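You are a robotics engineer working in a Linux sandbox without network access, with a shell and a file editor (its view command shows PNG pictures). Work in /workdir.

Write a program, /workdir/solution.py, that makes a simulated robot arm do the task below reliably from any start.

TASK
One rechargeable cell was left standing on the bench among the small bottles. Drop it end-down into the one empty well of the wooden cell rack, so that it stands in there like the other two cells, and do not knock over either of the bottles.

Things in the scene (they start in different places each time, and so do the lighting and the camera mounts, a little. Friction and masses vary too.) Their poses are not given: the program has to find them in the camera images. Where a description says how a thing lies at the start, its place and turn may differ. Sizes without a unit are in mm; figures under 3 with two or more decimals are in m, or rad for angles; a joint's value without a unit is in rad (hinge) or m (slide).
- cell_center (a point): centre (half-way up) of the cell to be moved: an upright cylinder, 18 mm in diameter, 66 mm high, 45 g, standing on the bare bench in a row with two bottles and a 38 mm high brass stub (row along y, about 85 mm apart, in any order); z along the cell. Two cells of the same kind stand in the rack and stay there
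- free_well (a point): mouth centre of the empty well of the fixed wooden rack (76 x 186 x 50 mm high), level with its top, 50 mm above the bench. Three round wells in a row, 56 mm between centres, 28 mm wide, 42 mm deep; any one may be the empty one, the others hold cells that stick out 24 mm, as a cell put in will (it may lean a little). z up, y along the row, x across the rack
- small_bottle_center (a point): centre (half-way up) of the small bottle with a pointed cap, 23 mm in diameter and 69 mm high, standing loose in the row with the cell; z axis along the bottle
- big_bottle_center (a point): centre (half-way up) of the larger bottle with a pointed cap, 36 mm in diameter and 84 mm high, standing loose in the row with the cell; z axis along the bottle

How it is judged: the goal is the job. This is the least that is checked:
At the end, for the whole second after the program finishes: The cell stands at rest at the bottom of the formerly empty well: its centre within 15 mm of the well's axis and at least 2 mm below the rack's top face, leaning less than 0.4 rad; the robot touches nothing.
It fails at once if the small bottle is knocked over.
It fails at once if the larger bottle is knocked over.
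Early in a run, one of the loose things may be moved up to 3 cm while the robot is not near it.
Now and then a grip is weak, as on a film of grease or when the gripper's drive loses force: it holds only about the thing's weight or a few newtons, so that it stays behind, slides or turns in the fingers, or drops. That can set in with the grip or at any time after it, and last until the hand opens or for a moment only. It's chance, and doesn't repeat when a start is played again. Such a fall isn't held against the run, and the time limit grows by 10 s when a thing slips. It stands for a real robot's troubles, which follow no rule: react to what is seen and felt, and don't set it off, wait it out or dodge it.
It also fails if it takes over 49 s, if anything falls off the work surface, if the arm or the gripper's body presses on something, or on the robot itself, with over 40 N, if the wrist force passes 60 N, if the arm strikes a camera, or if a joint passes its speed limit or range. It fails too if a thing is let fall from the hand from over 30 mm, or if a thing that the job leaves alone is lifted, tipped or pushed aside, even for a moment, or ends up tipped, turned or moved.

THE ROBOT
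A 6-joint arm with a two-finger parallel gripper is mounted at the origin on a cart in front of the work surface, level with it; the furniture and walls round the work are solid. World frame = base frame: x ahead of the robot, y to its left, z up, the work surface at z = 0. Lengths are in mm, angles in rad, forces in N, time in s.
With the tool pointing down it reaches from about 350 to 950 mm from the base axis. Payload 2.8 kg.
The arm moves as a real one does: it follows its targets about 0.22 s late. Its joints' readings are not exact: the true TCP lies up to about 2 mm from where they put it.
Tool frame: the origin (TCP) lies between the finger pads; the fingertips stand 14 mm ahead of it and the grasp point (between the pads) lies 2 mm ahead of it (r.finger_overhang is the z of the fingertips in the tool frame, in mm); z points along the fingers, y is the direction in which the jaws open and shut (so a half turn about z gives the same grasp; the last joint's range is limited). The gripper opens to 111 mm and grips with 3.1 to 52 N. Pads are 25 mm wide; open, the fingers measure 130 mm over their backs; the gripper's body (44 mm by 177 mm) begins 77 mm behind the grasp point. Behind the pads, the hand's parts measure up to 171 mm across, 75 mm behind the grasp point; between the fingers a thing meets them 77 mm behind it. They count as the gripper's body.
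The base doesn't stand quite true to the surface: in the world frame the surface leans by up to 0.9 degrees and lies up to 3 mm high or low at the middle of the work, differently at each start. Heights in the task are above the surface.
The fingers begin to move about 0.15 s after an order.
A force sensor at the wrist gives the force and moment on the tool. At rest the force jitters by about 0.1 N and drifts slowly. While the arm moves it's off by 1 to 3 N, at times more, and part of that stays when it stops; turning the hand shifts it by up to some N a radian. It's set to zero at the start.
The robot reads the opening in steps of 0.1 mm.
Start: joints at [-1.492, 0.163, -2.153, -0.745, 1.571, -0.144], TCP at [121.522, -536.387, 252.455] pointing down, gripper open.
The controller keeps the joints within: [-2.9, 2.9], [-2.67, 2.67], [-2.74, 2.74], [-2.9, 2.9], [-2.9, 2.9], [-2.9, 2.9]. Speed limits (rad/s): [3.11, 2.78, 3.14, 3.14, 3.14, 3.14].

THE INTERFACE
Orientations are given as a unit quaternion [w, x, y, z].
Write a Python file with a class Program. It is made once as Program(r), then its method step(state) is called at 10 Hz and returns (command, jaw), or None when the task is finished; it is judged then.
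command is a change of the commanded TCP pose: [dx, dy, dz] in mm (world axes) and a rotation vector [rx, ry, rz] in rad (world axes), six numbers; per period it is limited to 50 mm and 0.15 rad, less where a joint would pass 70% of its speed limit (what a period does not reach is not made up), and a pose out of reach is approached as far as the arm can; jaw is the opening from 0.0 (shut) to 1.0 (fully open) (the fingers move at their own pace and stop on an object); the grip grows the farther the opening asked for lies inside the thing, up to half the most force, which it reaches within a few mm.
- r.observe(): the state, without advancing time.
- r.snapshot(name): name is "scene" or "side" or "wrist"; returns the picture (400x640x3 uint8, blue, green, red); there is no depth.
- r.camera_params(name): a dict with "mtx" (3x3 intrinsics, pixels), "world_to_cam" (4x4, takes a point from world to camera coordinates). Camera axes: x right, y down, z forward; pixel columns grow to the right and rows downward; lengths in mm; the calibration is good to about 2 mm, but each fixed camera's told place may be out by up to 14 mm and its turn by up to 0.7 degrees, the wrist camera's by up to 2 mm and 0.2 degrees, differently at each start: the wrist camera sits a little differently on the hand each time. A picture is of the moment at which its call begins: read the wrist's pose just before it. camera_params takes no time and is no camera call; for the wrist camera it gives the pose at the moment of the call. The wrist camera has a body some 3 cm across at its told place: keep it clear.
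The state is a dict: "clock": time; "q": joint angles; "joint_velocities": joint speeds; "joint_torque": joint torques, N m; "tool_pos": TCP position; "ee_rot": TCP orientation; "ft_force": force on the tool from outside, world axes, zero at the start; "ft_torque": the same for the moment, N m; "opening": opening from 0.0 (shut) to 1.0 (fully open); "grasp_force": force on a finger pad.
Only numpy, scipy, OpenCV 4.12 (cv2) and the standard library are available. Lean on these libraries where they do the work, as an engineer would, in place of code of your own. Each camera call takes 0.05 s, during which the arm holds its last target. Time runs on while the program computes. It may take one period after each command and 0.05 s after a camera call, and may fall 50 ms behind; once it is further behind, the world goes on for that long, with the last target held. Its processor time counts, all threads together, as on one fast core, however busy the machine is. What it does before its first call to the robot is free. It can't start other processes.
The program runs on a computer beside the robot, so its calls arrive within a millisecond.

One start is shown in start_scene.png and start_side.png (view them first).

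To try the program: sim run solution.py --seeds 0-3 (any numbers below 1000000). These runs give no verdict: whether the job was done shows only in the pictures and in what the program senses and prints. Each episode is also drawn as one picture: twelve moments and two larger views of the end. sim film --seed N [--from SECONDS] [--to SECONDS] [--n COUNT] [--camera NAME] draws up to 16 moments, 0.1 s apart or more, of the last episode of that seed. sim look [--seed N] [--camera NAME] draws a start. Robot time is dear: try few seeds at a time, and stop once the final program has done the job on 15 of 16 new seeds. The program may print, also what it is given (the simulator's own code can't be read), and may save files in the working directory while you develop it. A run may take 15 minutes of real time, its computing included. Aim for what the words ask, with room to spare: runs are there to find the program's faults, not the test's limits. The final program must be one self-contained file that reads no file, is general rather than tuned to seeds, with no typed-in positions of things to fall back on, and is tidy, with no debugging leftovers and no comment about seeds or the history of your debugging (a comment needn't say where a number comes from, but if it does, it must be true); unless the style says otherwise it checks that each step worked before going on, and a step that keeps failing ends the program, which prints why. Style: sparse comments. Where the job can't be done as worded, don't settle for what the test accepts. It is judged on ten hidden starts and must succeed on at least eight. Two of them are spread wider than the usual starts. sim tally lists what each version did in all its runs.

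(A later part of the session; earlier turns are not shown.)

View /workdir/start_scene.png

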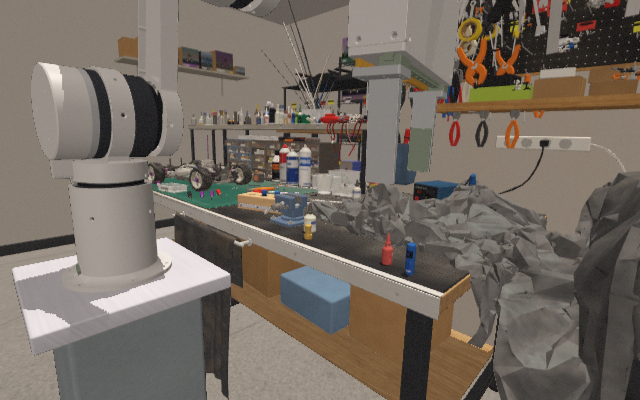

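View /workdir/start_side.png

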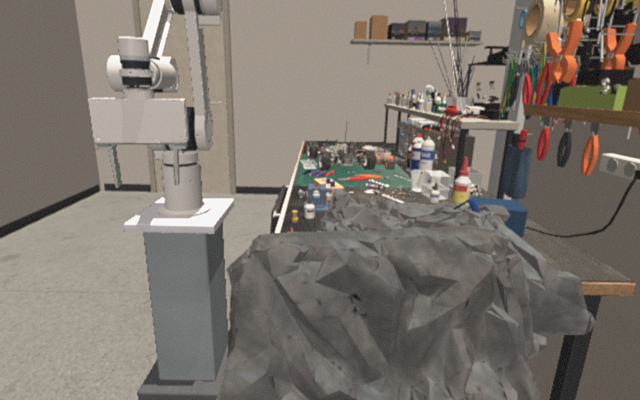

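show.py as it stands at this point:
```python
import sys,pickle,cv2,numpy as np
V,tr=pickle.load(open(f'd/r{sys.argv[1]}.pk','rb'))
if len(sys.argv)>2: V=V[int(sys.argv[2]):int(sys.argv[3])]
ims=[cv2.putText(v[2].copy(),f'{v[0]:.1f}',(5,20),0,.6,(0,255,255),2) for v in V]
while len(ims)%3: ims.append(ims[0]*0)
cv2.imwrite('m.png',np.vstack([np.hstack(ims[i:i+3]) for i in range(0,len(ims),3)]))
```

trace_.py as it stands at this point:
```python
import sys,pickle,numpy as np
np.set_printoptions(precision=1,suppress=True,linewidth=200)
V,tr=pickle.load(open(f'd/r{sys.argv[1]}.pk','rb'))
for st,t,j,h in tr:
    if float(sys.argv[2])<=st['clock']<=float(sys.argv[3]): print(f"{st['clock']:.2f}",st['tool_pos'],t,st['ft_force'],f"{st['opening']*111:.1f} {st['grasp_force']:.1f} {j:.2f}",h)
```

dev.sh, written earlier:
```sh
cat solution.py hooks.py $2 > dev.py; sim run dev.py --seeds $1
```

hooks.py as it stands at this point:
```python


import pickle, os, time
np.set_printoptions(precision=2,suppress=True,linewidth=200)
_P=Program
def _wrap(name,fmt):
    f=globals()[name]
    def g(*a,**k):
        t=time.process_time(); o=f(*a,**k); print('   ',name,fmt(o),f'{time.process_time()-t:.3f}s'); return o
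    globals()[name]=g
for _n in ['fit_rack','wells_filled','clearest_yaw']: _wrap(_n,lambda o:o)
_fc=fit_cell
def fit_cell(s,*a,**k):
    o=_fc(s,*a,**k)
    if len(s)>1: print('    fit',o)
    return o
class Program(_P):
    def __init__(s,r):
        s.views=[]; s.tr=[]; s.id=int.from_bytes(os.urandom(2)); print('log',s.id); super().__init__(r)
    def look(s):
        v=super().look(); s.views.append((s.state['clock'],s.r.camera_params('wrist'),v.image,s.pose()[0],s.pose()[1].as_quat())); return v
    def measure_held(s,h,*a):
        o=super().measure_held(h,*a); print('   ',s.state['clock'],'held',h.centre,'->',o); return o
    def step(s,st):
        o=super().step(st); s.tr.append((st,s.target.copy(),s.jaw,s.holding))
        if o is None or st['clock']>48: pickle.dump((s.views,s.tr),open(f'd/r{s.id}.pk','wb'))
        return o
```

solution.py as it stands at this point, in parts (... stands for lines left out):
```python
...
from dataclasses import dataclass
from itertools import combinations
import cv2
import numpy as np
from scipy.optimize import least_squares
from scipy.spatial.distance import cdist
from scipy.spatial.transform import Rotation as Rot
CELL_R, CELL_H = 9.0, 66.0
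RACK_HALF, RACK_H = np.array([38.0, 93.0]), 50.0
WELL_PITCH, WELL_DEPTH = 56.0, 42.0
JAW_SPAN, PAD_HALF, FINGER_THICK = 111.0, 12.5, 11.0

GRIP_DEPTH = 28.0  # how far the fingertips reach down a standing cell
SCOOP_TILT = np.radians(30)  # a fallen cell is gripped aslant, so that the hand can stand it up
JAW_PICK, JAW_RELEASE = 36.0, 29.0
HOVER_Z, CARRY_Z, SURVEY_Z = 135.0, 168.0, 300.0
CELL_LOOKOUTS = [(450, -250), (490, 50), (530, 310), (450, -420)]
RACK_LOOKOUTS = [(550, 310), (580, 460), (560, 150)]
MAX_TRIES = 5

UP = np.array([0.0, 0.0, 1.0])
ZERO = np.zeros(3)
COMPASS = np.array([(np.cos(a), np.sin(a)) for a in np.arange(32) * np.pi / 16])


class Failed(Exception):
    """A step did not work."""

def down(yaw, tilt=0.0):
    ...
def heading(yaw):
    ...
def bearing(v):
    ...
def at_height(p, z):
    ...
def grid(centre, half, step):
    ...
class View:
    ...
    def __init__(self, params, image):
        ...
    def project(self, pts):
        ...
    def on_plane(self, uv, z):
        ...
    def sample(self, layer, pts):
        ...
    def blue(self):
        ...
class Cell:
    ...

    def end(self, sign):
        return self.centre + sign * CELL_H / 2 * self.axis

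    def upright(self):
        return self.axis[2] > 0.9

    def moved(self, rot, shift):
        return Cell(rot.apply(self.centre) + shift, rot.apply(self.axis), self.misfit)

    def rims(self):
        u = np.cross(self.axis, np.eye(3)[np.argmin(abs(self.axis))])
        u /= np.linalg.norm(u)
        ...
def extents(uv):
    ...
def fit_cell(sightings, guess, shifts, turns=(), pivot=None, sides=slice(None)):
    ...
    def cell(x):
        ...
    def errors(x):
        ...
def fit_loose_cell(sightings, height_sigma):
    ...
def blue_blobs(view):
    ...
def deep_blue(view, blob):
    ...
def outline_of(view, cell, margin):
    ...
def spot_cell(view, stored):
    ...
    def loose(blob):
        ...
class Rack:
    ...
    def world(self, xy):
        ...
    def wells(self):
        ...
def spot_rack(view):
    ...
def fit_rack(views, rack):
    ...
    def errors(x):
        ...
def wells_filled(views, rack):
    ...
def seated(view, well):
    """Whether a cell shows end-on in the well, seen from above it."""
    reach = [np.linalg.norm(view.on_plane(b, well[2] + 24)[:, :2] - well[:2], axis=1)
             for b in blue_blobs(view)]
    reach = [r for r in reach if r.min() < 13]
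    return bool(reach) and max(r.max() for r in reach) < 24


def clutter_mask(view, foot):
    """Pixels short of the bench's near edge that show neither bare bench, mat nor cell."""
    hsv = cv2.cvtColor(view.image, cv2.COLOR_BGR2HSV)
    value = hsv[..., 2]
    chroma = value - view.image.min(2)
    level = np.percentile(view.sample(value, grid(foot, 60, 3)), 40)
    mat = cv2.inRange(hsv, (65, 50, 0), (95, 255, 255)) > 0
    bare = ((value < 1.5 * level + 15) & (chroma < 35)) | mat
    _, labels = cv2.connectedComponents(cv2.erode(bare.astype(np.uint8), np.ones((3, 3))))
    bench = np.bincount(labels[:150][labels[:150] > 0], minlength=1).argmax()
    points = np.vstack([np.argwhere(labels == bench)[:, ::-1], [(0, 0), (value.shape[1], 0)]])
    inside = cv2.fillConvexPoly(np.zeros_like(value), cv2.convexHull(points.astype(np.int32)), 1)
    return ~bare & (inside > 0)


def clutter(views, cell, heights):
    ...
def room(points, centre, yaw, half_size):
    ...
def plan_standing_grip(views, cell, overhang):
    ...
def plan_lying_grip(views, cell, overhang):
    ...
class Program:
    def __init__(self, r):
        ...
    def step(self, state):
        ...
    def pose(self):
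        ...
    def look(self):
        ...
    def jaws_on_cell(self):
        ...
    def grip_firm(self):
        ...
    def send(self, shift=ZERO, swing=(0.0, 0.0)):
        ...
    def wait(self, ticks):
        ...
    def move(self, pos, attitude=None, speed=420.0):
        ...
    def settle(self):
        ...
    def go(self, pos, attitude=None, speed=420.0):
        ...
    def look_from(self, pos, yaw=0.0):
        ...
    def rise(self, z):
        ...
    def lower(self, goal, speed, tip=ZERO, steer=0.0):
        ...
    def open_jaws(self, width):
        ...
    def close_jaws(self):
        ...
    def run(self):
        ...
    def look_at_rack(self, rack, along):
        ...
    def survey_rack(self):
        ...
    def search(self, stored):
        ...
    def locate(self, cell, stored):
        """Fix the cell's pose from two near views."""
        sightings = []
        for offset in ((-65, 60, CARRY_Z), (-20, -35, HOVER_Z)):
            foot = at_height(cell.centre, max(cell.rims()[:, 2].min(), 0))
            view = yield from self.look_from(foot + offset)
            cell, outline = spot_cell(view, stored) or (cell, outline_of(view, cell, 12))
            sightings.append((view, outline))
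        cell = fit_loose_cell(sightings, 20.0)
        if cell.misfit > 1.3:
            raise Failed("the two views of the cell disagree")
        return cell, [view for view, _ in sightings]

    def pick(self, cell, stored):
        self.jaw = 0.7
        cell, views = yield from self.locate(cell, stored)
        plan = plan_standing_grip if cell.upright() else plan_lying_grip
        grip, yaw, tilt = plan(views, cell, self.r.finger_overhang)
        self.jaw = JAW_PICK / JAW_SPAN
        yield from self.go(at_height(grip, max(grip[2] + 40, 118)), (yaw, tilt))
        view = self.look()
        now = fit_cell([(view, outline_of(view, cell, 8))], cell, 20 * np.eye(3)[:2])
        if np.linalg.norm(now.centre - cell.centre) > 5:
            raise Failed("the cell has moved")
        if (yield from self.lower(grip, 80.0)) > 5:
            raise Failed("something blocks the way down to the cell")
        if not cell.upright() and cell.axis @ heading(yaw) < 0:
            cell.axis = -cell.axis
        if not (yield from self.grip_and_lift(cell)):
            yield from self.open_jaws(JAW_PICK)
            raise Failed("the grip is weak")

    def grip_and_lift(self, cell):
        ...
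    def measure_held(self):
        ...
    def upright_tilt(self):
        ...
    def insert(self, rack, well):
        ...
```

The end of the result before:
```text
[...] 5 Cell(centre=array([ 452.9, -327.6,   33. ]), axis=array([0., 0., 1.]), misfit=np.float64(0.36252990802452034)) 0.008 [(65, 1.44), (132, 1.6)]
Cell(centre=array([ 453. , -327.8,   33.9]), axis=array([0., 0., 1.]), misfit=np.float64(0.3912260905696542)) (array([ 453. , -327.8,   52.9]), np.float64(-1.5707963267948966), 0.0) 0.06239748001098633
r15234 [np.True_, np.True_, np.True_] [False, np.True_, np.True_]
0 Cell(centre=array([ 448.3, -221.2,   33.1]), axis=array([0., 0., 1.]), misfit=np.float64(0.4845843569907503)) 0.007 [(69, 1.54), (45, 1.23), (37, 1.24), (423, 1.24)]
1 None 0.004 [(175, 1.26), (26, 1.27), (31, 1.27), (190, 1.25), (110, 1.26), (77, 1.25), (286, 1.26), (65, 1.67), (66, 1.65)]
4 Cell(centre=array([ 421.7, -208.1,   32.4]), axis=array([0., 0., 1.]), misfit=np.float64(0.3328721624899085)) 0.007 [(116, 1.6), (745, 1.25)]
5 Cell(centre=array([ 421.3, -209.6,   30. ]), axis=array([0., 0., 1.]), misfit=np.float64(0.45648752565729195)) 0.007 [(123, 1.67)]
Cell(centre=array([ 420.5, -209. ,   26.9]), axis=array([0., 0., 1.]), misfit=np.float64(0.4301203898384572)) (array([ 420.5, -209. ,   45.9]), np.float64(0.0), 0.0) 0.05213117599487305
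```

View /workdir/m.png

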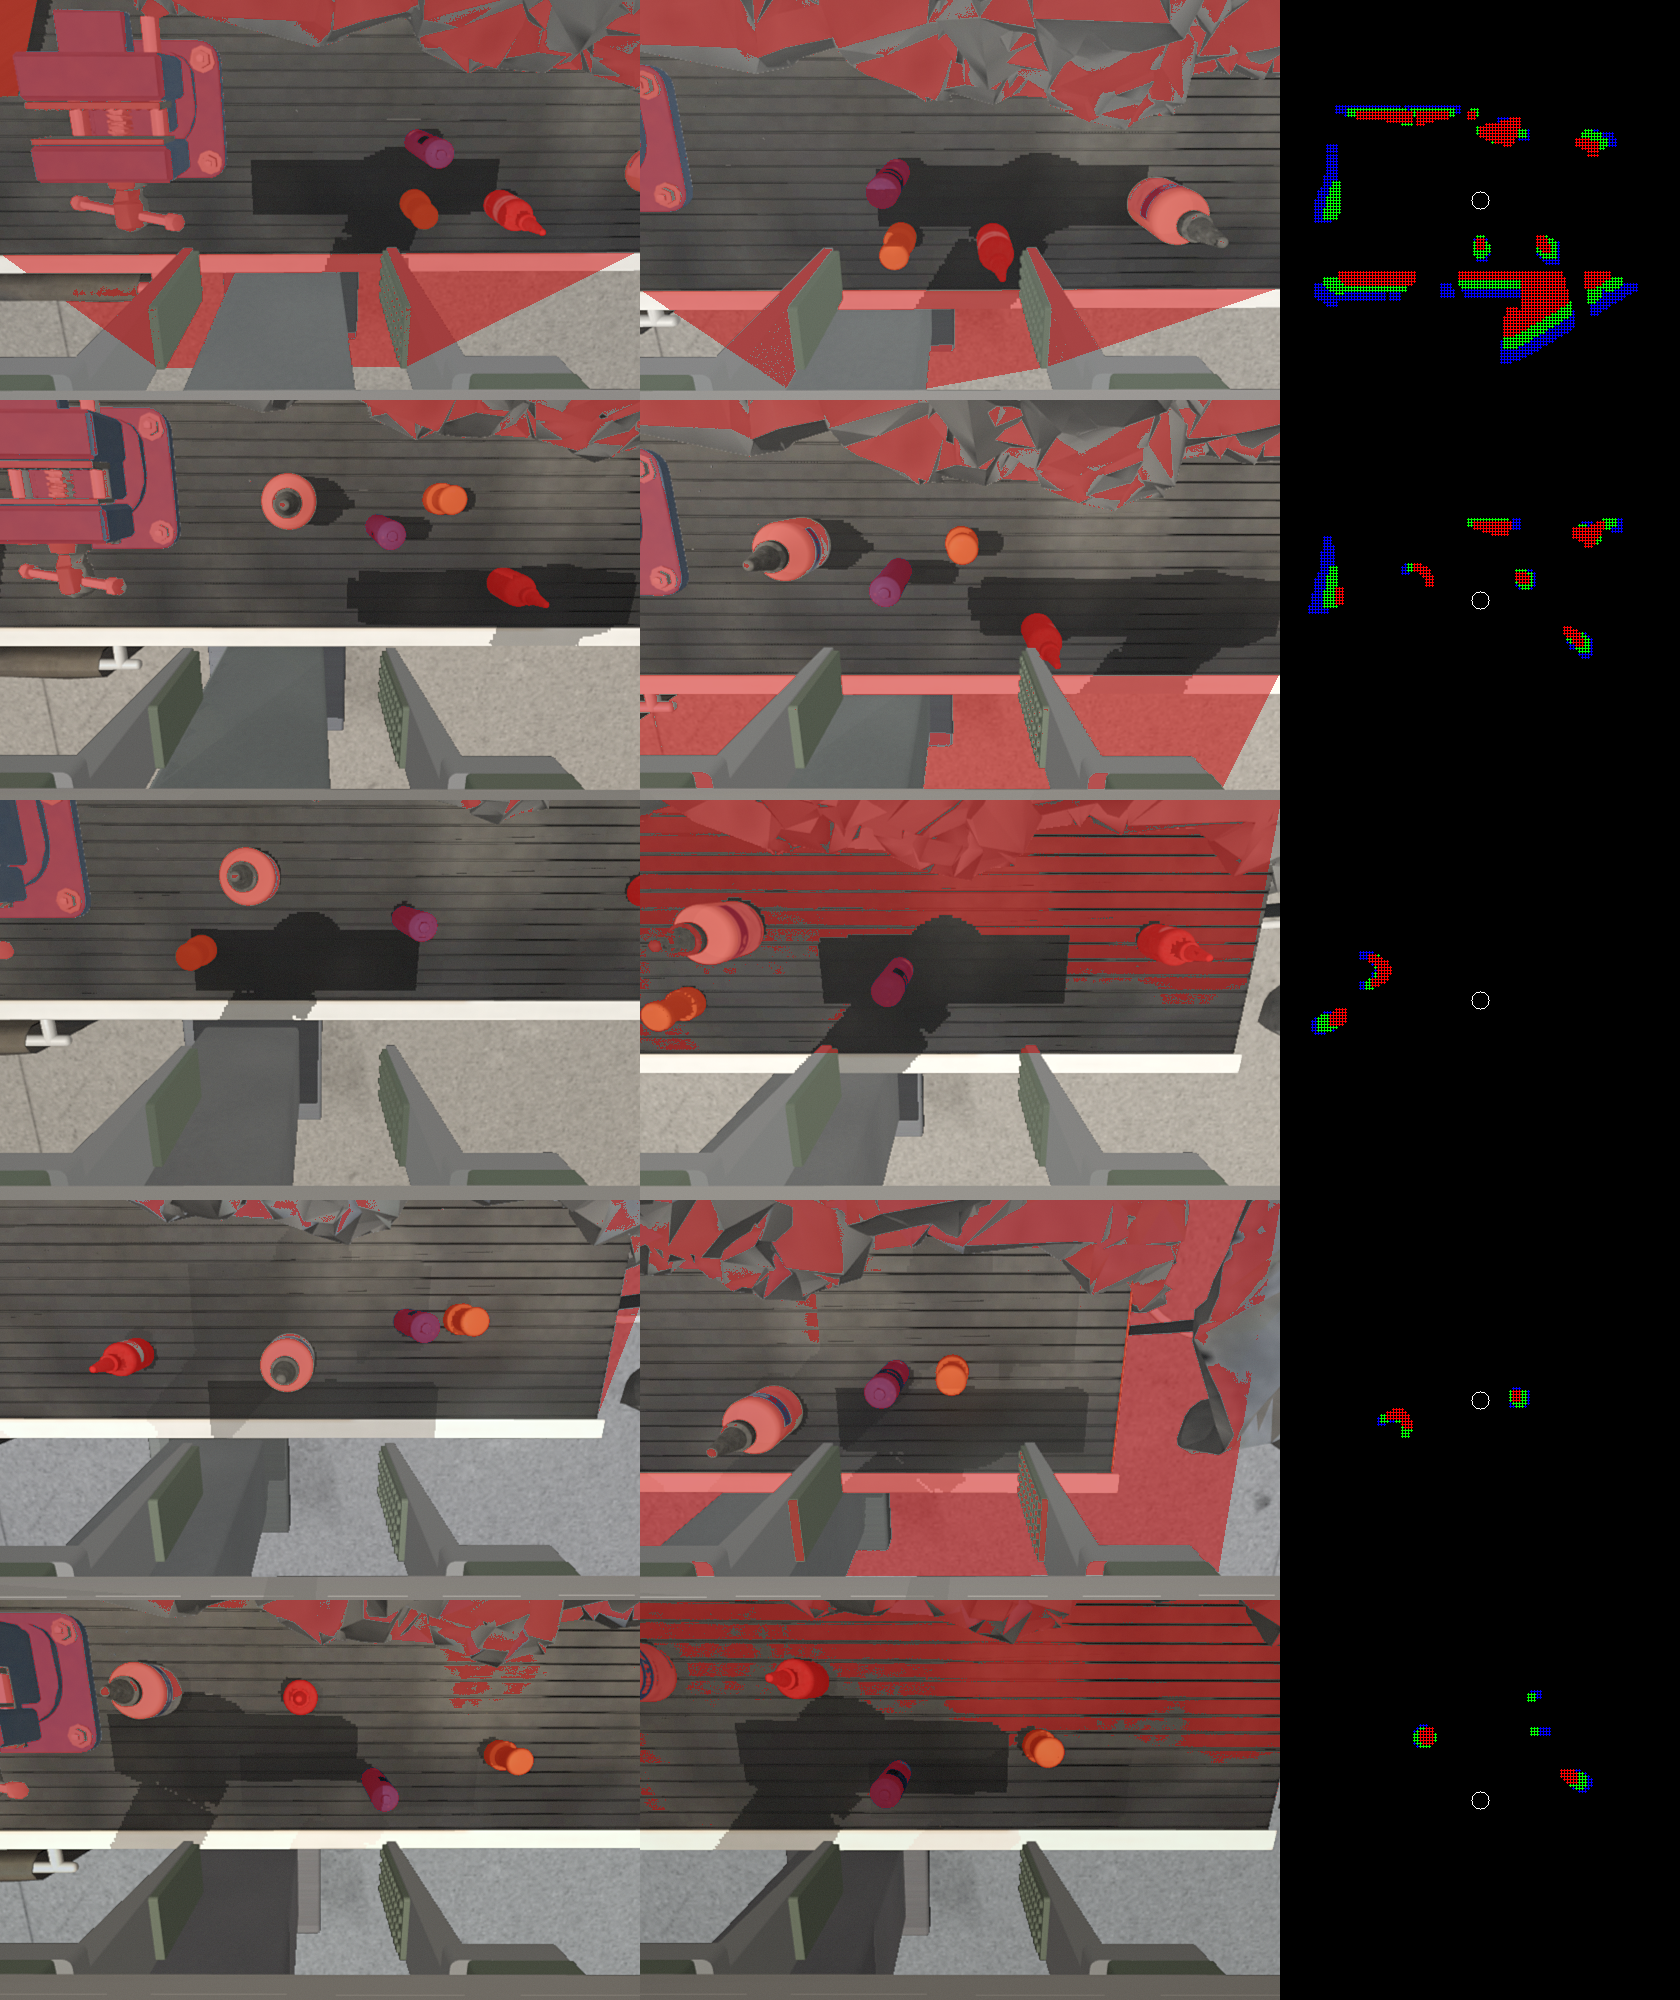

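```bash
cd /workdir; python3 - <<'E'
s=open('solution.py').read()
a=s.index('def clutter_mask'); b=s.index('def room')
s=s[:a]+'''def clutter_map(view, cell):
    """Each pixel above the fingertips as UNSEEN, TAKEN or FREE. Past the bench's near edge is free."""
    image = view.image[:FINGERTIP_ROW]
    hsv = cv2.cvtColor(image, cv2.COLOR_BGR2HSV)
    value = hsv[..., 2]
    dark = (value < 1.5 * np.median(value) + 12) & (value - image.min(2) < 35)
    bare = dark | (cv2.inRange(hsv, (65, 50, 0), (95, 255, 255)) > 0)
    _, labels = cv2.connectedComponents(cv2.erode(bare.astype(np.uint8), np.ones((3, 3))))
    bench = np.bincount(labels[labels > 0], minlength=1).argmax()
    points = np.vstack([np.argwhere(labels == bench)[:, ::-1], [(0, 0), (image.shape[1], 0)]])
    inside = cv2.fillConvexPoly(np.zeros_like(value), cv2.convexHull(points.astype(np.int32)), 1)
    result = np.where(~bare & (inside > 0), TAKEN, FREE).astype(np.uint8)
    own = cv2.convexHull(view.project(cell.rims()).astype(np.int32))
    return cv2.polylines(cv2.fillConvexPoly(result, own, UNSEEN), [own], True, UNSEEN, 7)


def clutter(views, cell, heights):
    """For each height above the cell's support, the nearby points that are taken and never seen free."""
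    plan = grid(cell.footing(), 180, 3)
    maps = [clutter_map(view, cell) for view in views]
    layers = []
    for z in heights:
        verdict = np.max([v.sample(m, plan + z * UP) for v, m in zip(views, maps)], 0).round()
        solid = cv2.morphologyEx((verdict == TAKEN).astype(np.uint8), cv2.MORPH_OPEN, np.ones((3, 3)))
        layers.append(plan[solid > 0])
    return layers


'''+s[b:]
s=s.replace("MAX_TRIES = 5\n","MAX_TRIES = 5\nFINGERTIP_ROW = 238\nUNSEEN, TAKEN, FREE = range(3)\n")
s=s.replace('''    def moved(''','''    def footing(self):
        return at_height(self.centre, self.rims()[:, 2].min())

    def moved(''')
s=s.replace('''((-65, 60, CARRY_Z), (-20, -35, HOVER_Z)):
            foot = at_height(cell.centre, max(cell.rims()[:, 2].min(), 0))
            view = yield from self.look_from(foot + offset)''','''((-55, 65, CARRY_Z), (-35, -35, HOVER_Z + 10)):
            view = yield from self.look_from(cell.footing() + offset)''')
s=s.replace('''        cell, views = yield from self.locate(cell, stored)
''','''        wide = [] if cell.upright() else [(yield from self.look_from(cell.centre + [40, 0, SURVEY_Z]))]
        cell, views = yield from self.locate(cell, stored)
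''').replace("plan(views, cell, self.r","plan(views + wide, cell, self.r")
open('solution.py','w').write(s)
h=open('hooks.py').read()
h=h.replace("'clearest_yaw'","'plan_standing_grip','plan_lying_grip'").replace("'wells_filled',","")
h=h.replace('''def measure_held(s,h,*a):
        o=super().measure_held(h,*a); print('   ',s.state['clock'],'held',h.centre,'->',o); return o''','''def measure_held(s):
        h=s.held; super().measure_held(); print(f"    {s.state['clock']:.1f} held",h.centre,'->',s.held.centre,s.held.axis,f'{s.held.misfit:.2f} F',round(s.state['grasp_force']))''')
h=h.replace("print('    fit',o)","print('    fit',o.centre,o.axis,round(o.misfit,2))")
open('hooks.py','w').write(h)
E
cat > drop.py <<'E'


_Q=Program
class Program(_Q):
    dropped=False
    def step(s,st):
        o=super().step(st)
        if o and s.held and not s.dropped and s.target[2]>160 and st['tool_pos'][1]>DROP_Y:
            s.jaw=0.4; s.dropped=True; print('forced drop',st['clock'],st['tool_pos']); return o[0],s.jaw
        return o
E
(cat drop.py; echo "DROP_Y=-170") > drop1.py; (cat drop.py; echo "DROP_Y=110") > drop2.py
sh dev.sh 1 drop1.py; sh dev.sh 4 drop2.py
```

```text
seed 1: stopped at 0.00 s: the program stopped with an error, or used up its computing time (0.0 s)
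  peaks (forces smoothed over 0.04 s; joint_speed as a share of its limit): {'wrist_N': 0.0, 'joint_speed': 0.0}
  printed:
    Traceback (most recent call last):
      File "/workdir/dev.py", line 629, in step
        o=super().step(st)
      File "/workdir/dev.py", line 620, in step
        o=super().step(st); s.tr.append((st,s.target.copy(),s.jaw,s.holding))
                                                                  ^^^^^^^^^
    AttributeError: 'Program' object has no attribute 'holding'
    log 45643
1 run
seed 4: stopped at 0.00 s: the program stopped with an error, or used up its computing time (0.0 s)
  peaks (forces smoothed over 0.04 s; joint_speed as a share of its limit): {'wrist_N': 0.0, 'joint_speed': 0.0}
  printed:
    Traceback (most recent call last):
      File "/workdir/dev.py", line 629, in step
        o=super().step(st)
      File "/workdir/dev.py", line 620, in step
        o=super().step(st); s.tr.append((st,s.target.copy(),s.jaw,s.holding))
                                                                  ^^^^^^^^^
    AttributeError: 'Program' object has no attribute 'holding'
    log 4827
1 run
```

```bash
cd /workdir; sed -i 's/s.holding/bool(s.held)/' hooks.py; sh dev.sh 1 drop1.py; sh dev.sh 4 drop2.py
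```

```text
seed 1: stopped at 49.00 s: out of time (49.0 s, 0.2 s of it while the program computed)
  peaks (forces smoothed over 0.04 s; joint_speed as a share of its limit): {'wrist_N': 29.11, 'joint_speed': 0.36}
  printed:
    log 55998
        fit_rack Rack(top=array([541.01, 336.27,  50.45]), yaw=np.float64(0.3576157336323561)) 0.017s
        fit [ 486.01 -412.07   31.68] [0. 0. 1.] 0.41
        plan_standing_grip (array([ 486.01, -412.07,   50.68]), np.float64(0.0), 0.0) 0.048s
        14.2 held [ 0.82  0.   18.92] -> [ 0.17 -0.36 19.6 ] [ 0.03 -0.   -1.  ] 0.22 F 26
    forced drop 16.6 [ 507.52 -145.13  169.06]
    Try 1: the cell slipped out of the fingers.
        fit [517.51 -50.1   24.21] [0. 0. 1.] 10.15
        fit [514.11 -49.77   6.19] [-0.04 -1.   -0.  ] 0.76
        plan_lying_grip (array([513.36, -66.76,  18.02]), np.float64(-1.6150318235052032), np.float64(0.5235987755982988)) 0.080s
    Try 2: something blocks the way down to the cell.
        fit [517.52 -50.03  23.71] [0. 0. 1.] 10.19
        fit [514.12 -49.72   5.9 ] [-0.04 -1.    0.  ] 0.76
        plan_lying_grip (array([513.38, -66.71,  17.78]), np.float64(-1.6141885970265868), np.float64(0.5235987755982988)) 0.080s
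    Try 3: something blocks the way down to the cell.
        fit [517.52 -50.07  24.2 ] [0. 0. 1.] 10.16
        fit [514.12 -49.76   6.36] [-0.04 -1.    0.  ] 0.81
        plan_lying_grip (array([513.44, -66.75,  18.25]), np.float64(-1.6109210773879503), np.float64(0.5235987755982988)) 0.076s
    Try 4: something blocks the way down to the cell.
seed 1 drawn, picture: /workdir/pics/film_14_1.png
1 run
seed 4: ran (41.43 s, 0.33 s of it while the program computed)
  peaks (forces smoothed over 0.04 s; joint_speed as a share of its limit): {'wrist_N': 1.88, 'joint_speed': 0.41}
  printed:
    log 2420
        fit_rack Rack(top=array([576.52, 295.73,  50.82]), yaw=np.float64(-0.3361181690920344)) 0.022s
        fit [ 453.03 -327.84   34.13] [0. 0. 1.] 0.42
        plan_standing_grip (array([ 453.03, -327.84,   53.13]), np.float64(-1.5707963267948966), 0.0) 0.055s
        15.6 held [-0.11  0.   19.51] -> [-0.68  1.03 19.89] [ 0.03  0.   -1.  ] 0.21 F 26
    forced drop 18.3 [540.84 114.72 172.26]
    Try 1: the cell slipped out of the fingers.
    Try 1: the cell is not in the well.
        fit [676.18 205.97  21.56] [0. 0. 1.] 10.57
        fit [673.13 206.08   5.37] [-0.38 -0.93 -0.  ] 0.94
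    Try 2: the fallen cell lies too close to other things to be gripped.
        fit [676.22 205.93  20.97] [0. 0. 1.] 10.55
        fit [673.24 205.99   5.31] [-0.38 -0.93 -0.  ] 0.97
    Try 3: the fallen cell lies too close to other things to be gripped.
        fit [676.22 205.96  21.43] [0. 0. 1.] 10.54
        fit [673.22 206.03   5.68] [0.38 0.93 0.  ] 0.93
    Try 4: the fallen cell lies too close to other things to be gripped.
        fit [676.26 205.91  21.32] [0. 0. 1.] 10.54
        fit [673.27 205.97   5.67] [0.38 0.92 0.  ] 0.97
    Try 5: the fallen cell lies too close to other things to be gripped.
    Stopped: the cell could not be put into the well.
seed 4 drawn, picture: /workdir/pics/film_15_4.png
1 run
```

```bash
cd /workdir; python3 show.py 55998 8 14; cp m.png m0.png; python3 show.py 2420 8 14; python3 trace_.py 55998 24.5 29
```

View /workdir/m0.png

View /workdir/m.png

```text
24.51 [514.2 -67.6 117.2] [513.4 -66.8  94. ] [ 0.4 -1.  -1.6] 36.0 0.0 0.32 False
24.61 [514.1 -67.5 111.3] [513.4 -66.8  86. ] [-0.3 -0.6 -1.5] 36.0 0.0 0.32 False
24.71 [513.5 -67.2 102.8] [513.4 -66.8  78. ] [-0.5  0.4 -1.9] 36.0 0.0 0.32 False
24.81 [513.1 -67.1  94.4] [513.4 -66.8  70. ] [ 0.4 -0.5 -2. ] 36.0 0.0 0.32 False
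24.91 [513.2 -67.1  86.6] [513.4 -66.8  62. ] [-0.5 -1.  -2.4] 36.0 0.0 0.32 False
25.01 [513.3 -67.2  79. ] [513.4 -66.8  54. ] [ 0.4 -1.7 -1.7] 36.0 0.0 0.32 False
25.11 [513.4 -67.2  71.2] [513.4 -66.8  46. ] [ 0.2 -1.  -0.6] 36.0 0.0 0.32 False
25.21 [513.5 -67.2  63.3] [513.4 -66.8  38. ] [-0.5 -1.  -1. ] 36.0 0.0 0.32 False
25.31 [513.4 -67.2  55.3] [513.4 -66.8  30.8] [-3.  -1.2  1.8] 36.0 1.6 0.32 False
25.41 [513.  -67.   47.2] [513.4 -66.8  49.2] [-13.8  -1.   13.1] 35.9 7.6 0.32 False
25.51 [512.2 -66.6  39.4] [513.4 -66.8  49.2] [-17.   -0.9  14.3] 35.8 9.4 0.32 False
25.61 [511.2 -66.1  36.7] [513.4 -66.8  49.2] [-6.2  0.9 -5.5] 35.9 2.6 0.32 False
25.71 [511.6 -66.3  40.3] [513.4 -66.8  49.2] [-3.5 -0.7 -4.5] 35.9 1.8 0.32 False
25.81 [512.4 -66.7  45.1] [513.4 -66.8  52.9] [-7.1  1.1 -5.4] 35.9 2.8 0.32 False
25.91 [512.7 -66.9  47.7] [513.4 -66.8  62.6] [-6.6  0.7 -5.7] 35.9 2.8 0.32 False
26.01 [512.7 -66.9  48.9] [513.4 -66.8  76.4] [-2.9 -0.7 -3.2] 36.0 1.1 0.32 False
26.11 [512.2 -66.6  52.8] [513.4 -66.8  92.1] [ 0.2 -0.8 -2.5] 36.0 0.0 0.32 False
26.21 [512.1 -66.5  62.2] [513.4 -66.8 107.9] [ 1.  -0.5 -2.6] 36.0 0.0 0.32 False
26.31 [511.8 -66.4  75.4] [513.4 -66.8 121.6] [ 1.2 -1.  -2.9] 36.0 0.0 0.32 False
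26.41 [510.4 -65.6  89.4] [513.4 -66.8 131.3] [-2.3 -1.7 -2.9] 36.0 0.0 0.32 False
26.51 [510.5 -65.7 104.3] [513.4 -66.8 135. ] [-0.9 -0.4 -2.8] 36.0 0.0 0.32 False
26.61 [511.  -65.9 117.9] [513.4 -66.8 136.1] [-0.4 -0.3 -2.4] 36.0 0.0 1.00 False
26.71 [511.3 -66.1 127.8] [513.4 -66.8 139.2] [-1.9 -1.  -0.6] 36.0 0.0 1.00 False
26.81 [512.1 -66.5 133.2] [513.4 -66.8 144.1] [-0.8 -1.3 -1.1] 38.7 0.0 1.00 False
26.91 [512.1 -67.8 135.3] [513.4 -66.8 150.7] [-1.  -1.  -1.1] 49.3 0.0 1.00 False
27.01 [511.7 -69.9 138. ] [513.4 -66.8 158.6] [-0.2 -0.7 -1.3] 61.5 0.0 1.00 False
27.11 [511.7 -70.4 142.7] [513.4 -66.8 167.7] [-1.1 -1.9 -1.4] 73.7 0.0 1.00 False
27.21 [511.9 -70.5 149.1] [513.4 -66.8 177.8] [ 0.7 -0.6 -1.2] 86.1 0.0 1.00 False
27.31 [512.  -70.6 156.8] [513.4 -66.8 188.6] [-0.1 -1.1 -0.6] 98.3 0.0 1.00 False
27.41 [512.1 -70.6 165.7] [513.4 -66.8 199.9] [ 0.7 -0.3 -0.7] 108.8 0.0 1.00 False
27.51 [512.2 -70.6 175.5] [513.4 -66.8 211.6] [ 1.  -1.   0.3] 110.7 0.0 1.00 False
27.61 [512.2 -70.6 186.1] [513.4 -66.8 223.4] [1.7 1.5 0.2] 110.9 0.0 1.00 False
27.71 [512.2 -70.5 197.2] [513.4 -66.8 235.1] [ 1.   0.5 -0.2] 111.0 0.0 1.00 False
27.81 [512.2 -70.4 208.7] [513.4 -66.8 246.4] [-1.1 -0.5 -0.1] 111.0 0.0 1.00 False
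27.91 [512.3 -70.4 220.4] [513.4 -66.8 257.2] [ 0.7  0.5 -1. ] 111.0 0.0 1.00 False
28.01 [512.5 -70.3 232.3] [513.4 -66.8 267.3] [ 2.8  0.8 -0. ] 111.0 0.0 1.00 False
28.11 [513.  -70.4 244.7] [513.4 -66.8 276.4] [ 3.   3.5 -0.3] 111.0 0.0 1.00 False
28.21 [514.4 -70.8 257. ] [513.4 -66.8 284.3] [1.3 3.5 0. ] 111.0 0.0 1.00 False
28.31 [514.2 -70.6 267. ] [513.4 -66.8 290.9] [ 1.6  2.5 -0.5] 111.0 0.0 1.00 False
28.41 [514.2 -70.6 276.2] [513.4 -66.8 295.8] [ 1.1  2.1 -1.1] 111.0 0.0 1.00 False
28.51 [514.1 -70.6 284.3] [513.4 -66.8 298.9] [3.5 3.5 1.8] 111.0 0.0 1.00 False
28.61 [514.1 -70.6 291. ] [513.4 -66.8 300. ] [1.4 2.7 0.3] 111.0 0.0 1.00 False
28.71 [514.  -70.6 296.1] [513.4 -66.8 300. ] [0.5 3.1 0.2] 111.0 0.0 1.00 False
28.81 [514.  -70.6 299.5] [513.4 -66.8 300. ] [2.  4.1 0.4] 111.0 0.0 1.00 False
28.91 [513.8 -70.5 300.7] [513.4 -66.8 300. ] [1.1 3.4 0. ] 111.0 0.0 1.00 False
```

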